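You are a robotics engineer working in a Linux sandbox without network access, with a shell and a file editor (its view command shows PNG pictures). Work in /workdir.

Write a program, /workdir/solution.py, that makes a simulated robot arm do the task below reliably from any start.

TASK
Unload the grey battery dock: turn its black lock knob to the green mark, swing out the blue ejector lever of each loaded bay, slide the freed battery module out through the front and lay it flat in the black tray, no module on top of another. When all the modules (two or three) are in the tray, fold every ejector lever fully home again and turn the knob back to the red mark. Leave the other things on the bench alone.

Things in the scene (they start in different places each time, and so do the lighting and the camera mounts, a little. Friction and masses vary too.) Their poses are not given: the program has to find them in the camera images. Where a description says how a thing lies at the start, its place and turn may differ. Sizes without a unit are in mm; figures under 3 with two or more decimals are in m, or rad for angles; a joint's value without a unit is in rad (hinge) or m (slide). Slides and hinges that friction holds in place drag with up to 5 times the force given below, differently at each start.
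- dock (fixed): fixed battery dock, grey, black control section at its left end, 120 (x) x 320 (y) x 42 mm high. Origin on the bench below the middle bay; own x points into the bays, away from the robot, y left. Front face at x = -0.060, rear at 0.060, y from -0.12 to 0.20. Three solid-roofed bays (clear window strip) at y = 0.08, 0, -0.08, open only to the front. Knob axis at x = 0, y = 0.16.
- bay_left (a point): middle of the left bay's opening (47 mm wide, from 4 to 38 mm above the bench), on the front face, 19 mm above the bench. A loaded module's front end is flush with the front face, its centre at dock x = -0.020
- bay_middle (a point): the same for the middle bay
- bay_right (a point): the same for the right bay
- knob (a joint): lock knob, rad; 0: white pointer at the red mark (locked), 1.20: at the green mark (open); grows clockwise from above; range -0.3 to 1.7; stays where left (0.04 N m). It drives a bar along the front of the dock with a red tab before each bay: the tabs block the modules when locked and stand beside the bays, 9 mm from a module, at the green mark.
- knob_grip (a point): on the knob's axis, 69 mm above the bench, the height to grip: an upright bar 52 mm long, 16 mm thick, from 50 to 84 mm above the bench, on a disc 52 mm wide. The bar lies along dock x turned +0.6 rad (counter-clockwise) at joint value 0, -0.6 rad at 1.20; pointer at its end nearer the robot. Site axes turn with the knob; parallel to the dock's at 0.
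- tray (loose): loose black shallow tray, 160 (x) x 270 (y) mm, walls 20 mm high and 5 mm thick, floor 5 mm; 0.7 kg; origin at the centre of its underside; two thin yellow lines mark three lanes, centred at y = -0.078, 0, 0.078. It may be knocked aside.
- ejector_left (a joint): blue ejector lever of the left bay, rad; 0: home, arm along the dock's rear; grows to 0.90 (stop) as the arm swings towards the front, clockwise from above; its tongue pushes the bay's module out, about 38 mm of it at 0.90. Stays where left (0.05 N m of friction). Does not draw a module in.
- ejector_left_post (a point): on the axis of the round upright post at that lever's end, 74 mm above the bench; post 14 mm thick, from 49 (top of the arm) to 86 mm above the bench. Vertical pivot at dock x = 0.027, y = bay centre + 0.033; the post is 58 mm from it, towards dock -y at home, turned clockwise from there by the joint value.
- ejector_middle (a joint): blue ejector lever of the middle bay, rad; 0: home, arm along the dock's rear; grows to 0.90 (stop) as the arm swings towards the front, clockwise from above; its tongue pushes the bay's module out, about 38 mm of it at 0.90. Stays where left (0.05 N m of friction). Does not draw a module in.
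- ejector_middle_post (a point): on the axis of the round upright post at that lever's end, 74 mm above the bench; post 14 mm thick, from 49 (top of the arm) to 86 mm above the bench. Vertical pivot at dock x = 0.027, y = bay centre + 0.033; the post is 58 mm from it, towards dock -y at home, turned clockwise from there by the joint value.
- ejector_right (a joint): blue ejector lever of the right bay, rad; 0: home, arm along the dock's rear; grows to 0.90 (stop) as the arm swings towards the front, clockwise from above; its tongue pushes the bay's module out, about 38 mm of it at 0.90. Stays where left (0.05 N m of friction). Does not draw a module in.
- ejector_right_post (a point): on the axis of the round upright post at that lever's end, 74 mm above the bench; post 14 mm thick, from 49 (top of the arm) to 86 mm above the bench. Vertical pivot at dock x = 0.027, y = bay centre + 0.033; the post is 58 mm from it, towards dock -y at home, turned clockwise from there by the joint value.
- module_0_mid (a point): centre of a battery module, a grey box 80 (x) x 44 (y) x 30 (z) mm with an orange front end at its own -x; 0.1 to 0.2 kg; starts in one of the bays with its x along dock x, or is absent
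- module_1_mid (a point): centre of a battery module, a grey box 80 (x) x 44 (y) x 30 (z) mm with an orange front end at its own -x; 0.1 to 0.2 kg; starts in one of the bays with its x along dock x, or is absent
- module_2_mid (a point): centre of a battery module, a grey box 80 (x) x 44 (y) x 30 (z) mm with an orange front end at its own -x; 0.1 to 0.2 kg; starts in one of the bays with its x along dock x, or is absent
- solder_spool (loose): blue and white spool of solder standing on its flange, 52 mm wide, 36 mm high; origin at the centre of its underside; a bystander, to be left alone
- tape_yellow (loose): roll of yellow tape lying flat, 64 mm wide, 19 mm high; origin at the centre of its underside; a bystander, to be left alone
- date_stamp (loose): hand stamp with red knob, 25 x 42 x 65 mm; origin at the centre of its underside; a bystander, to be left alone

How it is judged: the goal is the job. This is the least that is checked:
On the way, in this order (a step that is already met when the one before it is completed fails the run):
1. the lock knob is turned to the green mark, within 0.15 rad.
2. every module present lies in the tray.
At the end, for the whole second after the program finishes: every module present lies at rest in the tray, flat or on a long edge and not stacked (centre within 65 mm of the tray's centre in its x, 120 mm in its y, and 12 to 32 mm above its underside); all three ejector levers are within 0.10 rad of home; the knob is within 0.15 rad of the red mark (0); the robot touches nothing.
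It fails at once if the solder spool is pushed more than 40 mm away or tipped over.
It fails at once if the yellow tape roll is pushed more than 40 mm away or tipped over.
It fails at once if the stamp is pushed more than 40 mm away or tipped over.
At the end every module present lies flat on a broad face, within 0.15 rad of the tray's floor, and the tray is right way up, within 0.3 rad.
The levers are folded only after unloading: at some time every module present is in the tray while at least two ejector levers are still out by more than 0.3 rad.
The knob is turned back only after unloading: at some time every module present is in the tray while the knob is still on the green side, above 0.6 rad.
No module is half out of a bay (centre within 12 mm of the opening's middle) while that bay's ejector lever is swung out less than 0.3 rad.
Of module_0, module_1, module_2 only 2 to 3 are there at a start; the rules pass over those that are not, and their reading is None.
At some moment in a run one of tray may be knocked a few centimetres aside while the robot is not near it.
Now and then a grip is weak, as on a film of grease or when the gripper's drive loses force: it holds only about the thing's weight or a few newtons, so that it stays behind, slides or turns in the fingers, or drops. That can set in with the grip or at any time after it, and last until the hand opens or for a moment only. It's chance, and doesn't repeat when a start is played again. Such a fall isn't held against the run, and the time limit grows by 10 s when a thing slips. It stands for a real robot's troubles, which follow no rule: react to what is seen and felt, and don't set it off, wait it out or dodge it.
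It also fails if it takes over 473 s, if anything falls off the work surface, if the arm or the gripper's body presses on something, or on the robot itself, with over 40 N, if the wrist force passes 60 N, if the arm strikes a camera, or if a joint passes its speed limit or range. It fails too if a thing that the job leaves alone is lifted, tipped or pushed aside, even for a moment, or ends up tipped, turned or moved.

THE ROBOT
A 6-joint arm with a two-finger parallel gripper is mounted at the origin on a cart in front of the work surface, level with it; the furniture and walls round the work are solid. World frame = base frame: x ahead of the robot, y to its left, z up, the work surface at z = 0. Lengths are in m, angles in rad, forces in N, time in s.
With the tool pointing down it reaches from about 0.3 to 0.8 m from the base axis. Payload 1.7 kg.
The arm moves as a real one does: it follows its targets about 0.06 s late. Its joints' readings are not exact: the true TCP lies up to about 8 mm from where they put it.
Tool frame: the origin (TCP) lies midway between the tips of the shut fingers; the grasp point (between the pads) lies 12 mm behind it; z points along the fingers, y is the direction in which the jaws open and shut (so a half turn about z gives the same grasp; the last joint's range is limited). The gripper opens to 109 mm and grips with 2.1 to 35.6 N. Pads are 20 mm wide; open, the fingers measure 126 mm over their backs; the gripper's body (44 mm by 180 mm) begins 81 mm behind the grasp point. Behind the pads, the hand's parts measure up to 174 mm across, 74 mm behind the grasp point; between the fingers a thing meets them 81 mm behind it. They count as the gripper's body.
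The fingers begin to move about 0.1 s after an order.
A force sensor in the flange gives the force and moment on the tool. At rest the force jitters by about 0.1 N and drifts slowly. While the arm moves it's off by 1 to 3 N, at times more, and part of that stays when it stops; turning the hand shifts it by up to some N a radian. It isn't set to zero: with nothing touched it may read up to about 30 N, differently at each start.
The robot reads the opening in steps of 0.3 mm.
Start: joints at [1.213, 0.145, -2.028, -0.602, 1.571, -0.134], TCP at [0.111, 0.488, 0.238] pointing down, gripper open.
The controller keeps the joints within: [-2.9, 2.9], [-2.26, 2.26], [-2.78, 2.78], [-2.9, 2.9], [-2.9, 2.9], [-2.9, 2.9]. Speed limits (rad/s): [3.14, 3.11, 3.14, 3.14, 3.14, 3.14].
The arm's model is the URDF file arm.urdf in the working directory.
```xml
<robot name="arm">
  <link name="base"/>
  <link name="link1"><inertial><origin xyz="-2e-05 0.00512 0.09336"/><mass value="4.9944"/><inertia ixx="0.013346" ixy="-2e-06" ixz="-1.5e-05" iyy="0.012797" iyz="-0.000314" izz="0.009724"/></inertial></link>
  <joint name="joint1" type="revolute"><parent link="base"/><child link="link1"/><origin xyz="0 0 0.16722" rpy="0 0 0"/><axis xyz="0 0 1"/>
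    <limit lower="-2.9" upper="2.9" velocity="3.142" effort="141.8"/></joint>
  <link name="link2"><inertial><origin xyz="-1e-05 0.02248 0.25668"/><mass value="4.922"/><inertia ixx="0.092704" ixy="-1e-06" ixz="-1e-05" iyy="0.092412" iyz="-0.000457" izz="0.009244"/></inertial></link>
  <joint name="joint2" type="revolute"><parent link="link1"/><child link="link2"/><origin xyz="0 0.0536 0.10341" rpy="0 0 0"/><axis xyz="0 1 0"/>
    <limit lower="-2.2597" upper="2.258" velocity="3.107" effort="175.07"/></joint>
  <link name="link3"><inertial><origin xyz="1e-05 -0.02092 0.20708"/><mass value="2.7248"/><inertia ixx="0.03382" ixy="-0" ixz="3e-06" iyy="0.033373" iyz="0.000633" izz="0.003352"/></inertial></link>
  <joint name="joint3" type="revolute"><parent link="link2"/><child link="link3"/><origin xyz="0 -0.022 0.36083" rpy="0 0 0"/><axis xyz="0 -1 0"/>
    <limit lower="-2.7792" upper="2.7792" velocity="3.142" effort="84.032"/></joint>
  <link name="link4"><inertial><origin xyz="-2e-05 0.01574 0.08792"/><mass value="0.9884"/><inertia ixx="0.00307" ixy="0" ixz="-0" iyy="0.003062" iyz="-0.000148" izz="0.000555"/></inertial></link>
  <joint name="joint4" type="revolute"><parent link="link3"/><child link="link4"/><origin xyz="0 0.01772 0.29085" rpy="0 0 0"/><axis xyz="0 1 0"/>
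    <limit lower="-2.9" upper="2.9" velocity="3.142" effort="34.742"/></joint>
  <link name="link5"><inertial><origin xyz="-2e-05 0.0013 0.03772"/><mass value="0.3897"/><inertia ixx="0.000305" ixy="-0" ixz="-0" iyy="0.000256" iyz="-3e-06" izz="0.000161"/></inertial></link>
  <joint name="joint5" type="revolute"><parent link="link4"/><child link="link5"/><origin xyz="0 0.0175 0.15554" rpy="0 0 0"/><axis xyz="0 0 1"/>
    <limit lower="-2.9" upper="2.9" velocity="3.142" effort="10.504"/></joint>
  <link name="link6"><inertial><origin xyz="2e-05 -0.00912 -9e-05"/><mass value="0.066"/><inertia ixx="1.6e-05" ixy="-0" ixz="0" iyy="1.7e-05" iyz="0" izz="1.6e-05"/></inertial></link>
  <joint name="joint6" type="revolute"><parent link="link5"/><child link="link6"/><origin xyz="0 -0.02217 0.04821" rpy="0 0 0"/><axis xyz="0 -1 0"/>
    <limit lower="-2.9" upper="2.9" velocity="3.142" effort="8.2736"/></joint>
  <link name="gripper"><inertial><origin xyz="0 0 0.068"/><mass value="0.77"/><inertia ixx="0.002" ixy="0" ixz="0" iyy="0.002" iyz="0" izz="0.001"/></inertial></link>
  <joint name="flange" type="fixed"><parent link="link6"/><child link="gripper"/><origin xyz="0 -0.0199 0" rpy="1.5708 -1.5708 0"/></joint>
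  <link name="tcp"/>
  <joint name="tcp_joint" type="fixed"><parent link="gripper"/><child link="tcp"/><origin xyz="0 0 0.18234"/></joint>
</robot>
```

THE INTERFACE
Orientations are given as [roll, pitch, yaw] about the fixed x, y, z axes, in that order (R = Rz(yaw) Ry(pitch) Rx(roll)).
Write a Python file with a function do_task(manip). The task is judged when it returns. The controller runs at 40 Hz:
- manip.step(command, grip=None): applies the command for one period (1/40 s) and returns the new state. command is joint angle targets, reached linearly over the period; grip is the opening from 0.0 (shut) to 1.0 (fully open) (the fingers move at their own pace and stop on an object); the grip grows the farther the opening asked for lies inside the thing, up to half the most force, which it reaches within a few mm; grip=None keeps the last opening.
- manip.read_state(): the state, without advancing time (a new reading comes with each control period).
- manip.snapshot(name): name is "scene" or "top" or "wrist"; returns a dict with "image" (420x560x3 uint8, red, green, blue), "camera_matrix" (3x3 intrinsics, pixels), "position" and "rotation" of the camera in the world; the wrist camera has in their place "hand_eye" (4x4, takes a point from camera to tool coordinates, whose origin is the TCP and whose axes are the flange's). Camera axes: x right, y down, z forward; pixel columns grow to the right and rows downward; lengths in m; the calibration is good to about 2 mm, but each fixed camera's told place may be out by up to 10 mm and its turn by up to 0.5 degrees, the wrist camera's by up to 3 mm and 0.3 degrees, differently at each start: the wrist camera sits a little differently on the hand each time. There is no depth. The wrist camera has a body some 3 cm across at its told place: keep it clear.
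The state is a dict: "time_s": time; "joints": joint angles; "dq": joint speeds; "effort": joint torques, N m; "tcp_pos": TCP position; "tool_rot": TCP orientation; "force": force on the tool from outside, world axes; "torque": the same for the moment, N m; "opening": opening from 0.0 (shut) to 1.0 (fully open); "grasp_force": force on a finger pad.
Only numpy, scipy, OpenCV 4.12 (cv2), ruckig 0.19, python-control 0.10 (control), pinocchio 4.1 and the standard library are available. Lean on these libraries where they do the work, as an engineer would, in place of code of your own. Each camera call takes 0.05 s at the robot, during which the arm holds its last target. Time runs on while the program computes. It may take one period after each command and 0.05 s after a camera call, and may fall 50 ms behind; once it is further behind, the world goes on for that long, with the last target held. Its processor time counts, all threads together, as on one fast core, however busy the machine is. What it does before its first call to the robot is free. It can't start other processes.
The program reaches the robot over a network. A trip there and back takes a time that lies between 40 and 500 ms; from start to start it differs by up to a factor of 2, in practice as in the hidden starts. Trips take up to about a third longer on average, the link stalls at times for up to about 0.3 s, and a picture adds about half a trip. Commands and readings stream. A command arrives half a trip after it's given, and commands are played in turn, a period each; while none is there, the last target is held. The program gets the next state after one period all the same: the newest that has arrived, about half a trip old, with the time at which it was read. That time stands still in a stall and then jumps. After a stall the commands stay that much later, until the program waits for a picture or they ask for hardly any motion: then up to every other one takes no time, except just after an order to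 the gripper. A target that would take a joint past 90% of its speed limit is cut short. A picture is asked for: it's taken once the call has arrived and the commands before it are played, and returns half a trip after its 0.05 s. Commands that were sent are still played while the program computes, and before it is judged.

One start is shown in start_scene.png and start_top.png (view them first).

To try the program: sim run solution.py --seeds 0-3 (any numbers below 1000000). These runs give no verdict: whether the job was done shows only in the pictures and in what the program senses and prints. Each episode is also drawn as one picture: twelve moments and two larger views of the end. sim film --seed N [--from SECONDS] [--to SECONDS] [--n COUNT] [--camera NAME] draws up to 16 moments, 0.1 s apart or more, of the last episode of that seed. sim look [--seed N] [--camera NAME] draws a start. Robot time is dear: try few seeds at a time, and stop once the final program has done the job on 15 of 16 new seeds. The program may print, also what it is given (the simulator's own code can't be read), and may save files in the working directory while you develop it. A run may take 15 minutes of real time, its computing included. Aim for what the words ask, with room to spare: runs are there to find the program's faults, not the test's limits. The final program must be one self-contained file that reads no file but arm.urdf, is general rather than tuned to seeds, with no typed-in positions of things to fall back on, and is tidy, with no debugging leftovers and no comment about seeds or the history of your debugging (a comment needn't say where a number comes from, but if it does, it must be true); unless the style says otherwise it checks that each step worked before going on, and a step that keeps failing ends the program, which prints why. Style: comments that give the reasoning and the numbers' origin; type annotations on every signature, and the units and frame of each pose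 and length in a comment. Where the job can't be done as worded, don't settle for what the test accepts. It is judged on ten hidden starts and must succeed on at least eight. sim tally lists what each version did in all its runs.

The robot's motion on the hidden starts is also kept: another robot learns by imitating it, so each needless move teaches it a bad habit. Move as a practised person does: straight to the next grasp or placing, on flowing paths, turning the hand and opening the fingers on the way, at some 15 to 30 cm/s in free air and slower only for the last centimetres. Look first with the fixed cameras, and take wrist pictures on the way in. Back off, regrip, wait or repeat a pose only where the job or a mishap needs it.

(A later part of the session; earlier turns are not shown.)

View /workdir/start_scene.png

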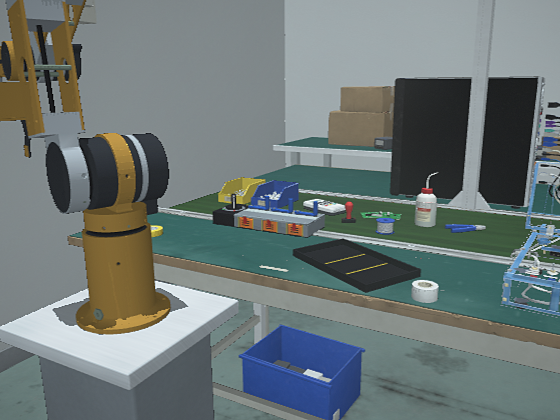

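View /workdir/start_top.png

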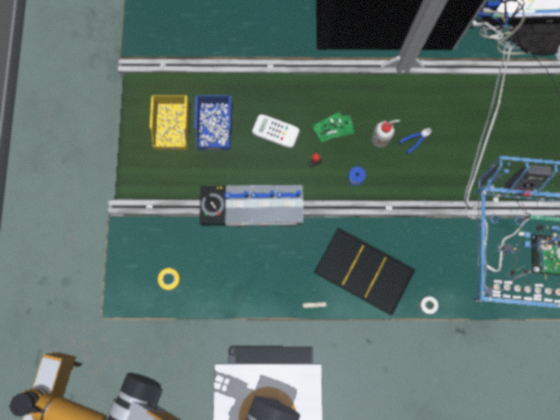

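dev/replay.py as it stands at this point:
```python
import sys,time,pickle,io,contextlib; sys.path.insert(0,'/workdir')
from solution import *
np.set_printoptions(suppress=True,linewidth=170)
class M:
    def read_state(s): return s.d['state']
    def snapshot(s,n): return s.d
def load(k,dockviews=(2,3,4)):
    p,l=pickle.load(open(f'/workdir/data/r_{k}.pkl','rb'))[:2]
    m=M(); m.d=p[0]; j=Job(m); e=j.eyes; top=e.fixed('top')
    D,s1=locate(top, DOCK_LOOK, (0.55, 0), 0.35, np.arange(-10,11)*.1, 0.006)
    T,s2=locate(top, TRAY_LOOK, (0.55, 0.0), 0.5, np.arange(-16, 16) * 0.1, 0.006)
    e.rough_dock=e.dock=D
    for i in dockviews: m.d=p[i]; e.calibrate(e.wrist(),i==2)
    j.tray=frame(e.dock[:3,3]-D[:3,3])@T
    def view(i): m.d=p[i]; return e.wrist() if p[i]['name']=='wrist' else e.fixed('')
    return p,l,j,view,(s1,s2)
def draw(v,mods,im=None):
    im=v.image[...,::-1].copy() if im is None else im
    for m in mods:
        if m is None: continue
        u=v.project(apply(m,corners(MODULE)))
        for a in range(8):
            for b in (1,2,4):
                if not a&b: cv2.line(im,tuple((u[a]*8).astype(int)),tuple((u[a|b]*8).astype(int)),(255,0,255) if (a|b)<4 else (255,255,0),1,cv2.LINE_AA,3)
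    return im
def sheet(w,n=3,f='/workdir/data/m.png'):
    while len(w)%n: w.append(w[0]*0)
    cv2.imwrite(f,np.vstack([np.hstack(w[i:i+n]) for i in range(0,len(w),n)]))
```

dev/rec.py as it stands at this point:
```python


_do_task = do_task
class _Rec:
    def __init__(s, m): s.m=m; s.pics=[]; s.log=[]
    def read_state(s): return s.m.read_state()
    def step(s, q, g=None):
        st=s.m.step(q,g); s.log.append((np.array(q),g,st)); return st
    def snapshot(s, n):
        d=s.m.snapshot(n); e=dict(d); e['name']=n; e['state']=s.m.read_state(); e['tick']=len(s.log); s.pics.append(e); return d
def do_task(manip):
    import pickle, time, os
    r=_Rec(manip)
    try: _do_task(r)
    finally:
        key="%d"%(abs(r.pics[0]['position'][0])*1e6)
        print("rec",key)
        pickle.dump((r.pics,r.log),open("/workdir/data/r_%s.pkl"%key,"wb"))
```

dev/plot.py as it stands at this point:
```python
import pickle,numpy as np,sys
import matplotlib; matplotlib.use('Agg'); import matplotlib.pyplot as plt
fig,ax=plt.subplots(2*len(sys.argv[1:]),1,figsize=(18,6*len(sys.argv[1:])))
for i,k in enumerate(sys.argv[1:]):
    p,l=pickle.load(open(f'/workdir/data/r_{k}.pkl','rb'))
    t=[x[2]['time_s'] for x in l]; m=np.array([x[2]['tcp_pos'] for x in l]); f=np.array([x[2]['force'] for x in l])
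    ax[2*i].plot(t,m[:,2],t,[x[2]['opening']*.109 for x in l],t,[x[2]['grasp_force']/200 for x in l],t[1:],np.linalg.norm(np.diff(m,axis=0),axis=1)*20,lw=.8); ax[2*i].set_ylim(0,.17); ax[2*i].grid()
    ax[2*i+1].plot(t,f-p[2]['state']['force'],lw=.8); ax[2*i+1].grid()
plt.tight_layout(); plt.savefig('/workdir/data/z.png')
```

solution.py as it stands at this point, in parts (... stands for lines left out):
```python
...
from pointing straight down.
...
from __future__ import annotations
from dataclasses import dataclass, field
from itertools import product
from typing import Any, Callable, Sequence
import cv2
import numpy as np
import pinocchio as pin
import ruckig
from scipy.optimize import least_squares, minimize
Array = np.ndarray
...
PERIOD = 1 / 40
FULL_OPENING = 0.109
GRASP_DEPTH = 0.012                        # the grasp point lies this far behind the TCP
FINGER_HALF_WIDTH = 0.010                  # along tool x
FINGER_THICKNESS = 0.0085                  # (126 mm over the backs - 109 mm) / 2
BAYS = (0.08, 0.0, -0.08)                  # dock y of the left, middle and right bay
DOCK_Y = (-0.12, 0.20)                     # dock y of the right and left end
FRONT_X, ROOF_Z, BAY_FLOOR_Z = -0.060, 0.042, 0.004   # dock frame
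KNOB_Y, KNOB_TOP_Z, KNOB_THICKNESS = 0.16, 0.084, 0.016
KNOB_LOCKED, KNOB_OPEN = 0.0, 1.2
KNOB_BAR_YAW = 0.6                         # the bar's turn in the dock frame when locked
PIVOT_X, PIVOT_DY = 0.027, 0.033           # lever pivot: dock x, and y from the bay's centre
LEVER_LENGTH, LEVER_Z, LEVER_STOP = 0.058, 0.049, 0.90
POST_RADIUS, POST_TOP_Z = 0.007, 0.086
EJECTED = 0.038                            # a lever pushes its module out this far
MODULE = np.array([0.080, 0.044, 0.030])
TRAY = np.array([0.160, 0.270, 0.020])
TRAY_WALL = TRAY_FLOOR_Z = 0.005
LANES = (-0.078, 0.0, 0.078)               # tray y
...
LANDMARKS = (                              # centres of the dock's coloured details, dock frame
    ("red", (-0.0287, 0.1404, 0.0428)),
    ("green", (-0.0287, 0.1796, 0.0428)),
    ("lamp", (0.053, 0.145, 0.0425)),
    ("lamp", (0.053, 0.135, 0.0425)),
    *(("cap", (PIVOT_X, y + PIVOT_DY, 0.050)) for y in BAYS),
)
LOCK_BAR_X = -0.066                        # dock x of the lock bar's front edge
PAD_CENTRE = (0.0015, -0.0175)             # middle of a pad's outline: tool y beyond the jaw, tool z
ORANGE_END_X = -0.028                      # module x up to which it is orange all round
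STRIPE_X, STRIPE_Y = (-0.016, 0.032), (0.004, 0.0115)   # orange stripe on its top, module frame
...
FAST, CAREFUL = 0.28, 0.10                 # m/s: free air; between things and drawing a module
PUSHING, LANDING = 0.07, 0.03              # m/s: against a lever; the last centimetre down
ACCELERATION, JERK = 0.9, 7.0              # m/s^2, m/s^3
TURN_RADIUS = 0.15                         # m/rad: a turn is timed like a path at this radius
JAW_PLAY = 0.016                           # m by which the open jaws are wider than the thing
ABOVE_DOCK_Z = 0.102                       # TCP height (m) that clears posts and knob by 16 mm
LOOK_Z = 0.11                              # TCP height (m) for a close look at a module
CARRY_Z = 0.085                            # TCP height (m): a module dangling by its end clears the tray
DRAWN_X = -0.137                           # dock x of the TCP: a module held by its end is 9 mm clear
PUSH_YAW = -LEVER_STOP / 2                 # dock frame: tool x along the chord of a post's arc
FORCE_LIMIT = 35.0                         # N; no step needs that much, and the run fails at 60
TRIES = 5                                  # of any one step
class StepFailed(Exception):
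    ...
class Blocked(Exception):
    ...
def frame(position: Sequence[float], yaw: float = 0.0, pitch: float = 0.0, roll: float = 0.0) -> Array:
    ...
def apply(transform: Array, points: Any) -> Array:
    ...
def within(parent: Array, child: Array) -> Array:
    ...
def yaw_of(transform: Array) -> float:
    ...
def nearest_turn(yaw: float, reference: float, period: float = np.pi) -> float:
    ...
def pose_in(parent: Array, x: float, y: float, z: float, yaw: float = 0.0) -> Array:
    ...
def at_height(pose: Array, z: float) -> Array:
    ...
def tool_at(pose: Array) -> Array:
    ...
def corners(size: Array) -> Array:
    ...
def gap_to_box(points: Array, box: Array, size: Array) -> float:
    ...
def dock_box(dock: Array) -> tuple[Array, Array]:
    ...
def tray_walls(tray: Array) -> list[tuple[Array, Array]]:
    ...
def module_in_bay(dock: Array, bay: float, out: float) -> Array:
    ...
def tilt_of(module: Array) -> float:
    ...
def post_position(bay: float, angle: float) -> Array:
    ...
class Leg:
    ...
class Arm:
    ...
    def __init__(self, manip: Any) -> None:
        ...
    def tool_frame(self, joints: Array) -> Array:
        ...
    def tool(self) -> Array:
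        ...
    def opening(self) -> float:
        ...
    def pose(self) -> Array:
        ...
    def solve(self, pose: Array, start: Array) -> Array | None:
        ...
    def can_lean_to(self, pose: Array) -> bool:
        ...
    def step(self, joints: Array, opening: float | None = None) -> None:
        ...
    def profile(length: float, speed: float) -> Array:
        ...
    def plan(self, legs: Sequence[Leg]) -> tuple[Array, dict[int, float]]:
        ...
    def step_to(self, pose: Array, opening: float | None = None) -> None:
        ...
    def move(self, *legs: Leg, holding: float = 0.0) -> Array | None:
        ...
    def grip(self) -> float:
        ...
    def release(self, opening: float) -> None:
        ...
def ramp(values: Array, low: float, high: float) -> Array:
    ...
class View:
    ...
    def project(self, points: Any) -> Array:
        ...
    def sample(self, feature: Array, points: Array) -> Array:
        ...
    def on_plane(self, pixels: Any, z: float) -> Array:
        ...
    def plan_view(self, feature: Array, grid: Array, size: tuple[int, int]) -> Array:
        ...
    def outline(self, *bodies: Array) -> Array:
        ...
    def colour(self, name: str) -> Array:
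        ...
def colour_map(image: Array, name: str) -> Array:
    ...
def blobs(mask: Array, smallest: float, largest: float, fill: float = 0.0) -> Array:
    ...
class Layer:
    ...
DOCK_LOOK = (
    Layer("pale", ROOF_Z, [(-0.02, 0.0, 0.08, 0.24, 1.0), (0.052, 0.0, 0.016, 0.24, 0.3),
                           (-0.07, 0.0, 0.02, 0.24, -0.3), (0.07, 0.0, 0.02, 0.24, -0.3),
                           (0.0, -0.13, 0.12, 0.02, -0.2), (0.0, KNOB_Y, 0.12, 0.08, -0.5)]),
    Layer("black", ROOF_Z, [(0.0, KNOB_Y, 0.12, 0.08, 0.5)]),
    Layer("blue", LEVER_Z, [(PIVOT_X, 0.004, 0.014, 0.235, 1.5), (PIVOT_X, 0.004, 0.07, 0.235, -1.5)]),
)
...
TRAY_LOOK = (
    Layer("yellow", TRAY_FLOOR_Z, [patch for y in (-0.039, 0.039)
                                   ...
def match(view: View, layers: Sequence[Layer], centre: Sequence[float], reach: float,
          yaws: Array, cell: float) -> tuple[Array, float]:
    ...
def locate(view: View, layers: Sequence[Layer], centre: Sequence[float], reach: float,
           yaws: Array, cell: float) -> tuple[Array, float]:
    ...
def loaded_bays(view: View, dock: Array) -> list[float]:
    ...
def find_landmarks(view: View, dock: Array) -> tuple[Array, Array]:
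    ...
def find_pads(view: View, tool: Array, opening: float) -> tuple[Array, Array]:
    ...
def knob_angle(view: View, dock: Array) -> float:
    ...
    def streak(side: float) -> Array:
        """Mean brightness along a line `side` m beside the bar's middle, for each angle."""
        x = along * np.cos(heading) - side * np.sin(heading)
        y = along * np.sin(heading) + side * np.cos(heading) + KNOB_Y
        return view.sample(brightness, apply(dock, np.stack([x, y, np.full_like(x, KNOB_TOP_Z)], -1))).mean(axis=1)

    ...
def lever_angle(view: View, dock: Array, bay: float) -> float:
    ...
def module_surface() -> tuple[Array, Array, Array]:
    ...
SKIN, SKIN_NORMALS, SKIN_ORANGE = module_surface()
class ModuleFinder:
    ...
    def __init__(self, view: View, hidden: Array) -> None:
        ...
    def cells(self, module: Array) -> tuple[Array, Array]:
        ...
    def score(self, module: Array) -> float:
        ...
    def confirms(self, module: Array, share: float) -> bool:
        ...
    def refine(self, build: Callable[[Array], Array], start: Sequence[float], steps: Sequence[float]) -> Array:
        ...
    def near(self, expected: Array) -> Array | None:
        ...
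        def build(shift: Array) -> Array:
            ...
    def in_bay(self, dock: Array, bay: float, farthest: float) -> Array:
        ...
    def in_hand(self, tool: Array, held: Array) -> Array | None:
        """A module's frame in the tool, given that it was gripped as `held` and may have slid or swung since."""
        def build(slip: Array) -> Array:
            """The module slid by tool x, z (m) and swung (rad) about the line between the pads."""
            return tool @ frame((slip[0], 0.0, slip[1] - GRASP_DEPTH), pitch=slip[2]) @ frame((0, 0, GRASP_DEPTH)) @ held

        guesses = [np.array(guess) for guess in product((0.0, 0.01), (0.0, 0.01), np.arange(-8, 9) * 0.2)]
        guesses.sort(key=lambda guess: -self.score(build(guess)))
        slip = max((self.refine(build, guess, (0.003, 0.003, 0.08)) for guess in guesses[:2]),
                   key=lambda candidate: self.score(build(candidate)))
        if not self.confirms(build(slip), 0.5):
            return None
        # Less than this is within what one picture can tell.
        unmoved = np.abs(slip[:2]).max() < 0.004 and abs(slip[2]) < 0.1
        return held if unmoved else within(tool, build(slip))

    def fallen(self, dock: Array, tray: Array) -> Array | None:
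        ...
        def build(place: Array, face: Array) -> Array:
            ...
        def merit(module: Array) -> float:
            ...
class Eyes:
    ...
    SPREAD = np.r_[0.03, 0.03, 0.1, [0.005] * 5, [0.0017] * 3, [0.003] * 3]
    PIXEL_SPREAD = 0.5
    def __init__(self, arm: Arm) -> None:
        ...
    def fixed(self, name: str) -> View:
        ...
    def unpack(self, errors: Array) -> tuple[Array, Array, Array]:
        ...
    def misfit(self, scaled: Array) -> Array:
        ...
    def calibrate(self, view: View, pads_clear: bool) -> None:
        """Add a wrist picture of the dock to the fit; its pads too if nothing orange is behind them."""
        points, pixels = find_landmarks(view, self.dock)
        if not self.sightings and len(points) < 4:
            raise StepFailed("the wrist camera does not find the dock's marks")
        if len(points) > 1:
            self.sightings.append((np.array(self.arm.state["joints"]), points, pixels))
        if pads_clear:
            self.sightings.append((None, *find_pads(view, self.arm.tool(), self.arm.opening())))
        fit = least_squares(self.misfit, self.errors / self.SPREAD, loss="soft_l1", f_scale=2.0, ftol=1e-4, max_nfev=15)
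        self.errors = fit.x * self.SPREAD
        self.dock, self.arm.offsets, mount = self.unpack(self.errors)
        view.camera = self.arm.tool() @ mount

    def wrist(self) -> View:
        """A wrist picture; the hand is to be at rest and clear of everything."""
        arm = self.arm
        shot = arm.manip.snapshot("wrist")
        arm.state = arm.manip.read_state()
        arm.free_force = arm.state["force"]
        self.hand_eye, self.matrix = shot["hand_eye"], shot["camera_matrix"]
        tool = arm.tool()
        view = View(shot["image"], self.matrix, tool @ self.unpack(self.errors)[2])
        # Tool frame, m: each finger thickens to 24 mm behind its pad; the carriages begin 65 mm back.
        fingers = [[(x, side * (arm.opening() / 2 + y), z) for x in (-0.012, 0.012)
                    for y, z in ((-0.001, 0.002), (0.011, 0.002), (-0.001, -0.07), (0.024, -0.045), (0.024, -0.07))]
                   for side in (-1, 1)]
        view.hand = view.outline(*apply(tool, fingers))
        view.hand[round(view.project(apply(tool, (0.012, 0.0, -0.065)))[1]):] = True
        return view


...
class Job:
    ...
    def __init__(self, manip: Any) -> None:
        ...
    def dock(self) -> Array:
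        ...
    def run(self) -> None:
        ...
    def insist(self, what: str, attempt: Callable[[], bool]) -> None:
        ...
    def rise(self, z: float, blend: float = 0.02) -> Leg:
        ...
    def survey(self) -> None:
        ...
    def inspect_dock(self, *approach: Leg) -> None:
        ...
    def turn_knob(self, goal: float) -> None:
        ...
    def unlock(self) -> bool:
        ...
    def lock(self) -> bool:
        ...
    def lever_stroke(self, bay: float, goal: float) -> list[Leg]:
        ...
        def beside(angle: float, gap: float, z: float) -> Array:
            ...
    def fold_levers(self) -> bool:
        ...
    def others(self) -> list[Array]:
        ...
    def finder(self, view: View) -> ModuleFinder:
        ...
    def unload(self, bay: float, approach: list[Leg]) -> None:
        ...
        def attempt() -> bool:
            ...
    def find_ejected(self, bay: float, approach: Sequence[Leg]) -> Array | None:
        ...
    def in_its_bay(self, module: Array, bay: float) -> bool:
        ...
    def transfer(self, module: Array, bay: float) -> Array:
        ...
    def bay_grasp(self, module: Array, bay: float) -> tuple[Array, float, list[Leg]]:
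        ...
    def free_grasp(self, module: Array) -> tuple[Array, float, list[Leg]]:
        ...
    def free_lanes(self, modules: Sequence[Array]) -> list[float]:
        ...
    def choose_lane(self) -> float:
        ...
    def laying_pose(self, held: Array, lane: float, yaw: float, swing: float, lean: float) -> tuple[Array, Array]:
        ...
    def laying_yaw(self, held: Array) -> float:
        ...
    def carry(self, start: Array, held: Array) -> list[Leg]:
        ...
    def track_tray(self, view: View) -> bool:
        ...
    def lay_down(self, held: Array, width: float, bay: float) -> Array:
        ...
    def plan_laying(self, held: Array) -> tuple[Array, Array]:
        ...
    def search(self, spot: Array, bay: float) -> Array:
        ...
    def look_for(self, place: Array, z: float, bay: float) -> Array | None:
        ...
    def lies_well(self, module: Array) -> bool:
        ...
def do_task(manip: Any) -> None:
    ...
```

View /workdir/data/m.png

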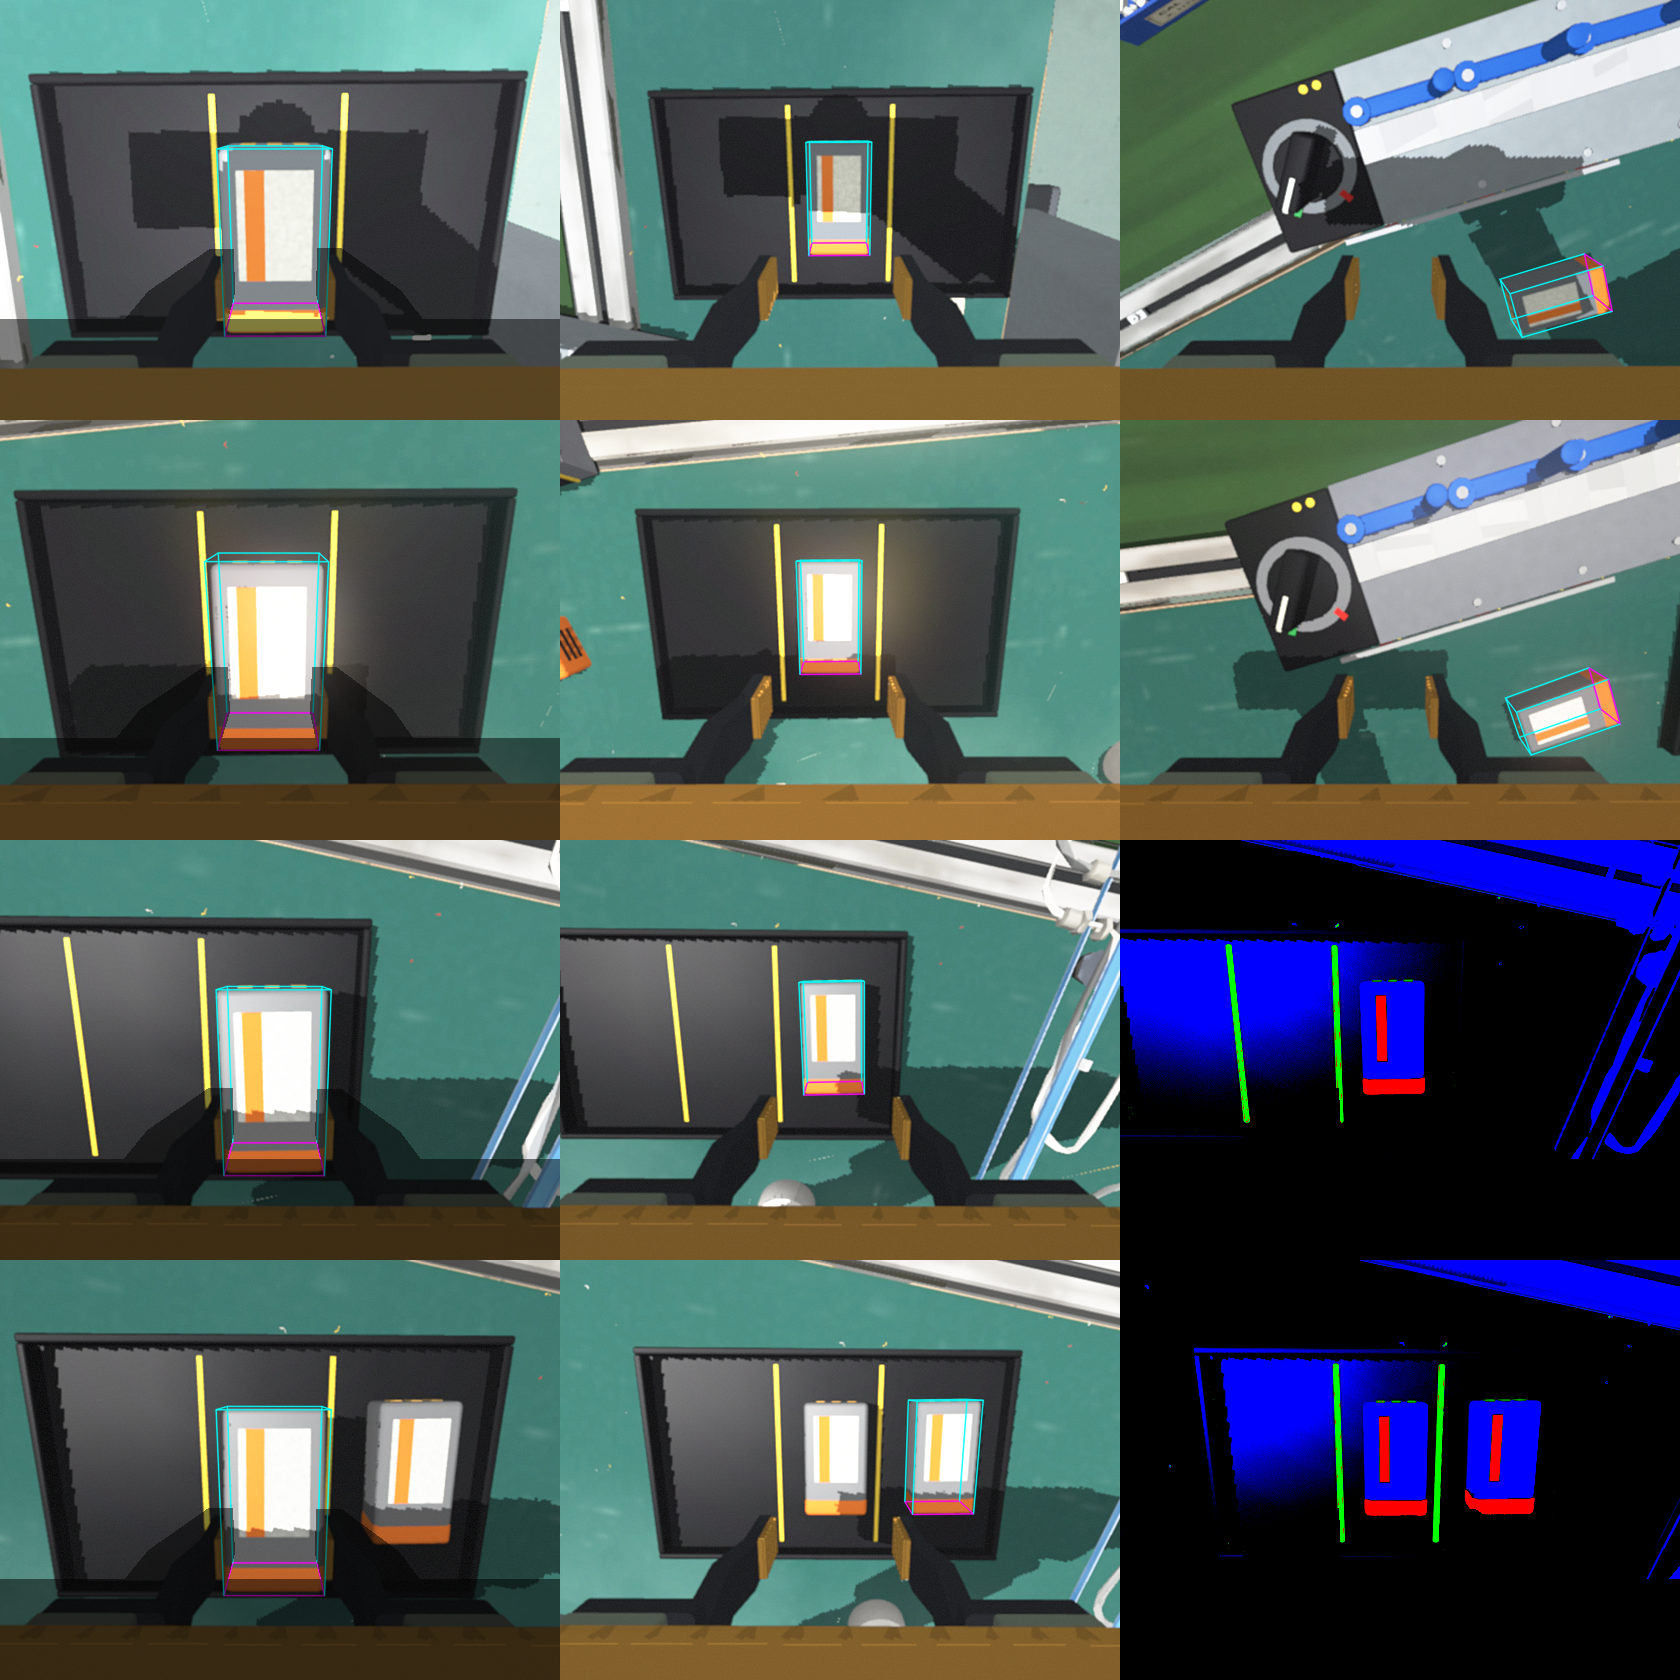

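```bash
cd /workdir; python3 - <<'E'
s=open('solution.py').read()
def rep(a,b):
    global s
    assert s.count(a)==1,a
    s=s.replace(a,b)
rep("""        # Less than this is within what one picture can tell.
        unmoved = np.abs(slip[:2]).max() < 0.004 and abs(slip[2]) < 0.1
        return held if unmoved else within(tool, build(slip))""","""        # Three freedoms always fit a little better, the more so in glare, so a shift has to gain more than that.
        return within(tool, build(slip)) if self.score(build(slip)) > 1.06 * self.score(tool @ held) else held""")
rep("""        view.camera = self.arm.tool() @ mount
""","""        view.camera = self.arm.tool() @ mount
        if len(points) > 1:
            # Take out that common shift, so that angles read in this picture are relative to the dock itself.
            seen = [view.on_plane([pixel], point[2])[0] for point, pixel in zip(points, pixels)]
            view.camera[:3, 3] += np.median(apply(self.dock, points) - seen, axis=0)
""")
rep("""        shot = arm.manip.snapshot("wrist")
""","""        for _ in range(3):   # the arm follows its targets 0.06 s late
            arm.step(arm.target)
        shot = arm.manip.snapshot("wrist")
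""")
a=s.index("        # Tool frame, m: each finger thickens"); b=s.index("        return view\n",a)
s=s[:a]+"""        # Outlines (tool y beyond the jaw, tool z; m) of a finger and of its carriage, as the pictures show them.
        finger = ((-0.001, 0.002), (0.011, 0.002), (0.024, -0.045), (0.024, -0.09), (-0.001, -0.09))
        carriage = ((0.003, -0.073), (0.08, -0.073), (0.08, -0.09), (0.003, -0.09))
        view.hand = view.outline(*(apply(tool, [(x, side * (arm.opening() / 2 + y), z) for x in (-0.012, 0.012) for y, z in part])
                                   for part in (finger, carriage) for side in (-1, 1)))
        view.hand[round(view.project(apply(tool, (0.022, 0.0, -0.097)))[1]):] = True   # the gripper's body
"""+s[b:]
open('solution.py','w').write(s)
E
python3 dev/t3.py | grep -v -e fallen -e post -e tray
cat > dev/rec.py <<'E'


_do_task = do_task
import pickle, time
_ov=[]
def _draw(v,m,txt):
    im=v.image[...,::-1].copy()
    if m is not None:
        u=v.project(apply(m,corners(MODULE)))
        for a in range(8):
            for b in (1,2,4):
                if not a&b: cv2.line(im,tuple((u[a]*8).astype(int)),tuple((u[a|b]*8).astype(int)),(255,0,255) if (a|b)<4 else (255,255,0),1,cv2.LINE_AA,3)
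    cv2.putText(im,txt,(5,410),0,.6,(255,255,255),1); _ov.append(im)
_T=[0]
_ih=ModuleFinder.in_hand
def _ih2(s,tool,held):
    r=_ih(s,tool,held)
    if r is not held:
        print("  t=%.1f in_hand"%_T[0],None if r is None else (r[:3,3].round(4),round(float(np.arctan2(r[0,2],-r[2,2])),2),round(s.score(tool@r)/s.score(tool@held),2))); _draw(s.view,None if r is None else tool@r,"hand %.1f"%_T[0])
    return r
ModuleFinder.in_hand=_ih2
_fa=ModuleFinder.fallen
def _fa2(s,d,t):
    r=_fa(s,d,t); print("  t=%.1f fallen"%_T[0],None if r is None else (r[:3,3].round(3),r[2,:3].round(2),round(s.score(r)))); _draw(s.view,r,"fallen %.1f"%_T[0]); return r
ModuleFinder.fallen=_fa2
_lw=Job.lies_well
def _lw2(s,m):
    r=_lw(s,m); print("  t=%.1f lies"%_T[0],r,within(s.tray,m)[:3,3].round(3),round(tilt_of(m),2),"tray",s.tray[:2,3].round(3),round(yaw_of(s.tray),2)); return r
Job.lies_well=_lw2
_lk=Job.lock
def _lk2(s):
    r=_lk(s); print("  levers",np.round(list(s.levers.values()),3),"knob",round(s.knob,3),"err",(s.eyes.errors*1e3).round(0).astype(int).tolist()); return r
Job.lock=_lk2
class _Rec:
    def __init__(s, m): s.m=m; s.pics=[]; s.log=[]
    def read_state(s): return s.m.read_state()
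    def step(s, q, g=None):
        st=s.m.step(q,g); s.log.append((np.array(q),g,st)); _T[0]=st['time_s']; return st
    def snapshot(s, n):
        d=s.m.snapshot(n); e=dict(d); e['name']=n; e['state']=s.m.read_state(); e['tick']=len(s.log); s.pics.append(e); return d
def do_task(manip):
    r=_Rec(manip); _ov.clear()
    try: _do_task(r)
    finally:
        key="%d"%(abs(r.pics[0]['position'][0])*1e6)
        print("rec",key)
        pickle.dump((r.pics,r.log,_ov),open("/workdir/data/r_%s.pkl"%key,"wb"))
E
sed -i "s/p,l=pickle.load(open(f'\/workdir\/data\/r_{k}.pkl','rb'))/p,l=pickle.load(open(f'\/workdir\/data\/r_{k}.pkl','rb'))[:2]/" dev/show.py dev/plot.py
cat > dev/ov.py <<'E'
from replay import *
w=[]
for k in sys.argv[1:]: w+=pickle.load(open(f'/workdir/data/r_{k}.pkl','rb'))[2]
sheet(w,3 if len(w)<=12 else 4)
E
mkdir -p data/old; cp data/r_* data/old; cat solution.py dev/rec.py > dev/run.py; sim run dev/run.py --seeds 0-3
```

```text
seed 0: ran (46.89 s, 0.34 s of it while the program computed)
  peaks (forces smoothed over 0.04 s; joint_speed as a share of its limit): {'wrist_N': 13.49, 'joint_speed': 0.38}
  printed:
      t=22.8 lies True [-0.002  0.001  0.02 ] 0.0 tray [ 0.428 -0.243] -1.52
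      t=33.5 lies True [0.001 0.079 0.02 ] 0.0 tray [ 0.429 -0.244] -1.52
      levers [0.01  0.013 0.033] knob -0.02 err [-5, -1, 13, -5, 4, 0, -5, 0, 1, -1, 0, 0, 0, 1]
    Done: 2 modules in the tray, levers home, dock locked.
    rec 306845
seed 1: ran (46.54 s, 0.41 s of it while the program computed)
  peaks (forces smoothed over 0.04 s; joint_speed as a share of its limit): {'wrist_N': 26.74, 'joint_speed': 0.38}
  printed:
      t=19.6 in_hand (array([ 0.0265, -0.    , -0.0197]), -0.13, np.float64(1.11))
    The module has shifted in the fingers.
      t=22.8 lies True [-0.002 -0.     0.02 ] 0.0 tray [ 0.477 -0.226] -0.07
      t=30.1 in_hand (array([ 0.027 , -0.    , -0.0201]), -0.11, np.float64(1.11))
    The module has shifted in the fingers.
      t=33.1 lies True [-0.002  0.078  0.02 ] 0.0 tray [ 0.477 -0.223] -0.07
      levers [0.01  0.013 0.01 ] knob 0.0 err [3, -14, 12, -9, 0, 0, -6, -1, 1, 2, 0, 1, 0, 0]
    Done: 2 modules in the tray, levers home, dock locked.
    rec 301674
seed 2: ran (47.42 s, 0.55 s of it while the program computed)
  peaks (forces smoothed over 0.04 s; joint_speed as a share of its limit): {'wrist_N': 18.95, 'joint_speed': 0.39}
  printed:
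      t=23.0 fallen (array([ 0.466, -0.413,  0.02 ]), array([0., 0., 1.]), 3035)
      t=23.0 lies True [-0.001  0.001  0.02 ] 0.0 tray [ 0.466 -0.414] 0.19
      t=33.8 lies True [-0.001  0.08   0.02 ] 0.0 tray [ 0.467 -0.413] 0.19
      levers [0.005 0.013 0.025] knob -0.017 err [-8, -4, 15, -5, 4, -2, 1, 0, 1, -1, -1, 1, 1, 0]
    Done: 2 modules in the tray, levers home, dock locked.
    rec 291453
seed 3: ran (63.13 s, 0.66 s of it while the program computed)
  peaks (forces smoothed over 0.04 s; joint_speed as a share of its limit): {'wrist_N': 15.51, 'joint_speed': 0.39}
  printed:
      t=25.6 lies True [-0.    -0.077  0.02 ] 0.0 tray [ 0.431 -0.305] -0.07
      t=36.2 lies True [0.002 0.001 0.02 ] 0.0 tray [ 0.429 -0.304] -0.07
      t=47.1 lies True [0.    0.079 0.02 ] 0.0 tray [ 0.413 -0.305] -0.07
      levers [0.02  0.01  0.018] knob -0.012 err [-1, 11, -11, -8, 2, 2, -3, -1, -1, 0, 1, 2, -1, 1]
    Done: 3 modules in the tray, levers home, dock locked.
    rec 306238
seed 0 drawn, picture: /workdir/pics/film_12_0.png
seed 1 drawn, picture: /workdir/pics/film_12_1.png
seed 2 drawn, picture: /workdir/pics/film_12_2.png
seed 3 drawn, picture: /workdir/pics/film_12_3.png
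4 run
Traceback (most recent call last):
  File "/workdir/dev/t3.py", line 4, in <module>
    p,l,j,view,sc=load(k); print(k,sc,loaded_bays(view(1),j.eyes.rough_dock),[round(lever_angle(view(i),j.dock,b),3) for i in (3,13,14) for b in BAYS])
                  ~~~~^^^
  File "/workdir/dev/replay.py", line 13, in load
    for i in dockviews: m.d=p[i]; e.calibrate(e.wrist(),i==2)
                                              ~~~~~~~^^
  File "/workdir/solution.py", line 779, in wrist
    arm.step(arm.target)
    ~~~~~~~~^^^^^^^^^^^^
  File "/workdir/solution.py", line 237, in step
    self.state = self.manip.step(joints, None if opening is None else min(opening / FULL_OPENING, 1.0))
                 ^^^^^^^^^^^^^^^
AttributeError: 'M' object has no attribute 'step'
```

```bash
cd /workdir; sed -i 's/    def read_state(s): return s.d\[.state.\]/&\n    def step(s,q,g=None): return s.d["state"]/' dev/replay.py; python3 dev/plot.py 301674 306238; cat > dev/t4.py <<'E'
from replay import *
w=[]
for k in ('301674','291453'):
    ov=pickle.load(open(f'/workdir/data/r_{k}.pkl','rb'))[2]; w+=ov
p,l,j,view,sc=load('291453'); v=view(6)
w.append(cv2.merge([(v.colour(n)*255).astype(np.uint8) for n in ('grey','yellow','orange')])); print(v.image[150:260:10,262].tolist())
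p,l,j,view,sc=load('301674'); v=view(5)
w.append(cv2.merge([(v.colour(n)*255).astype(np.uint8) for n in ('grey','yellow','orange')]))
w.append(view(3).image[...,::-1])
sheet(w)
E
python3 dev/t4.py
```

View /workdir/data/m.png

View /workdir/data/z.png

```text
[[244, 244, 244], [255, 239, 112], [255, 239, 111], [255, 238, 108], [255, 237, 109], [255, 237, 108], [255, 236, 107], [255, 234, 214], [234, 235, 235], [255, 241, 112], [255, 230, 100]]
```

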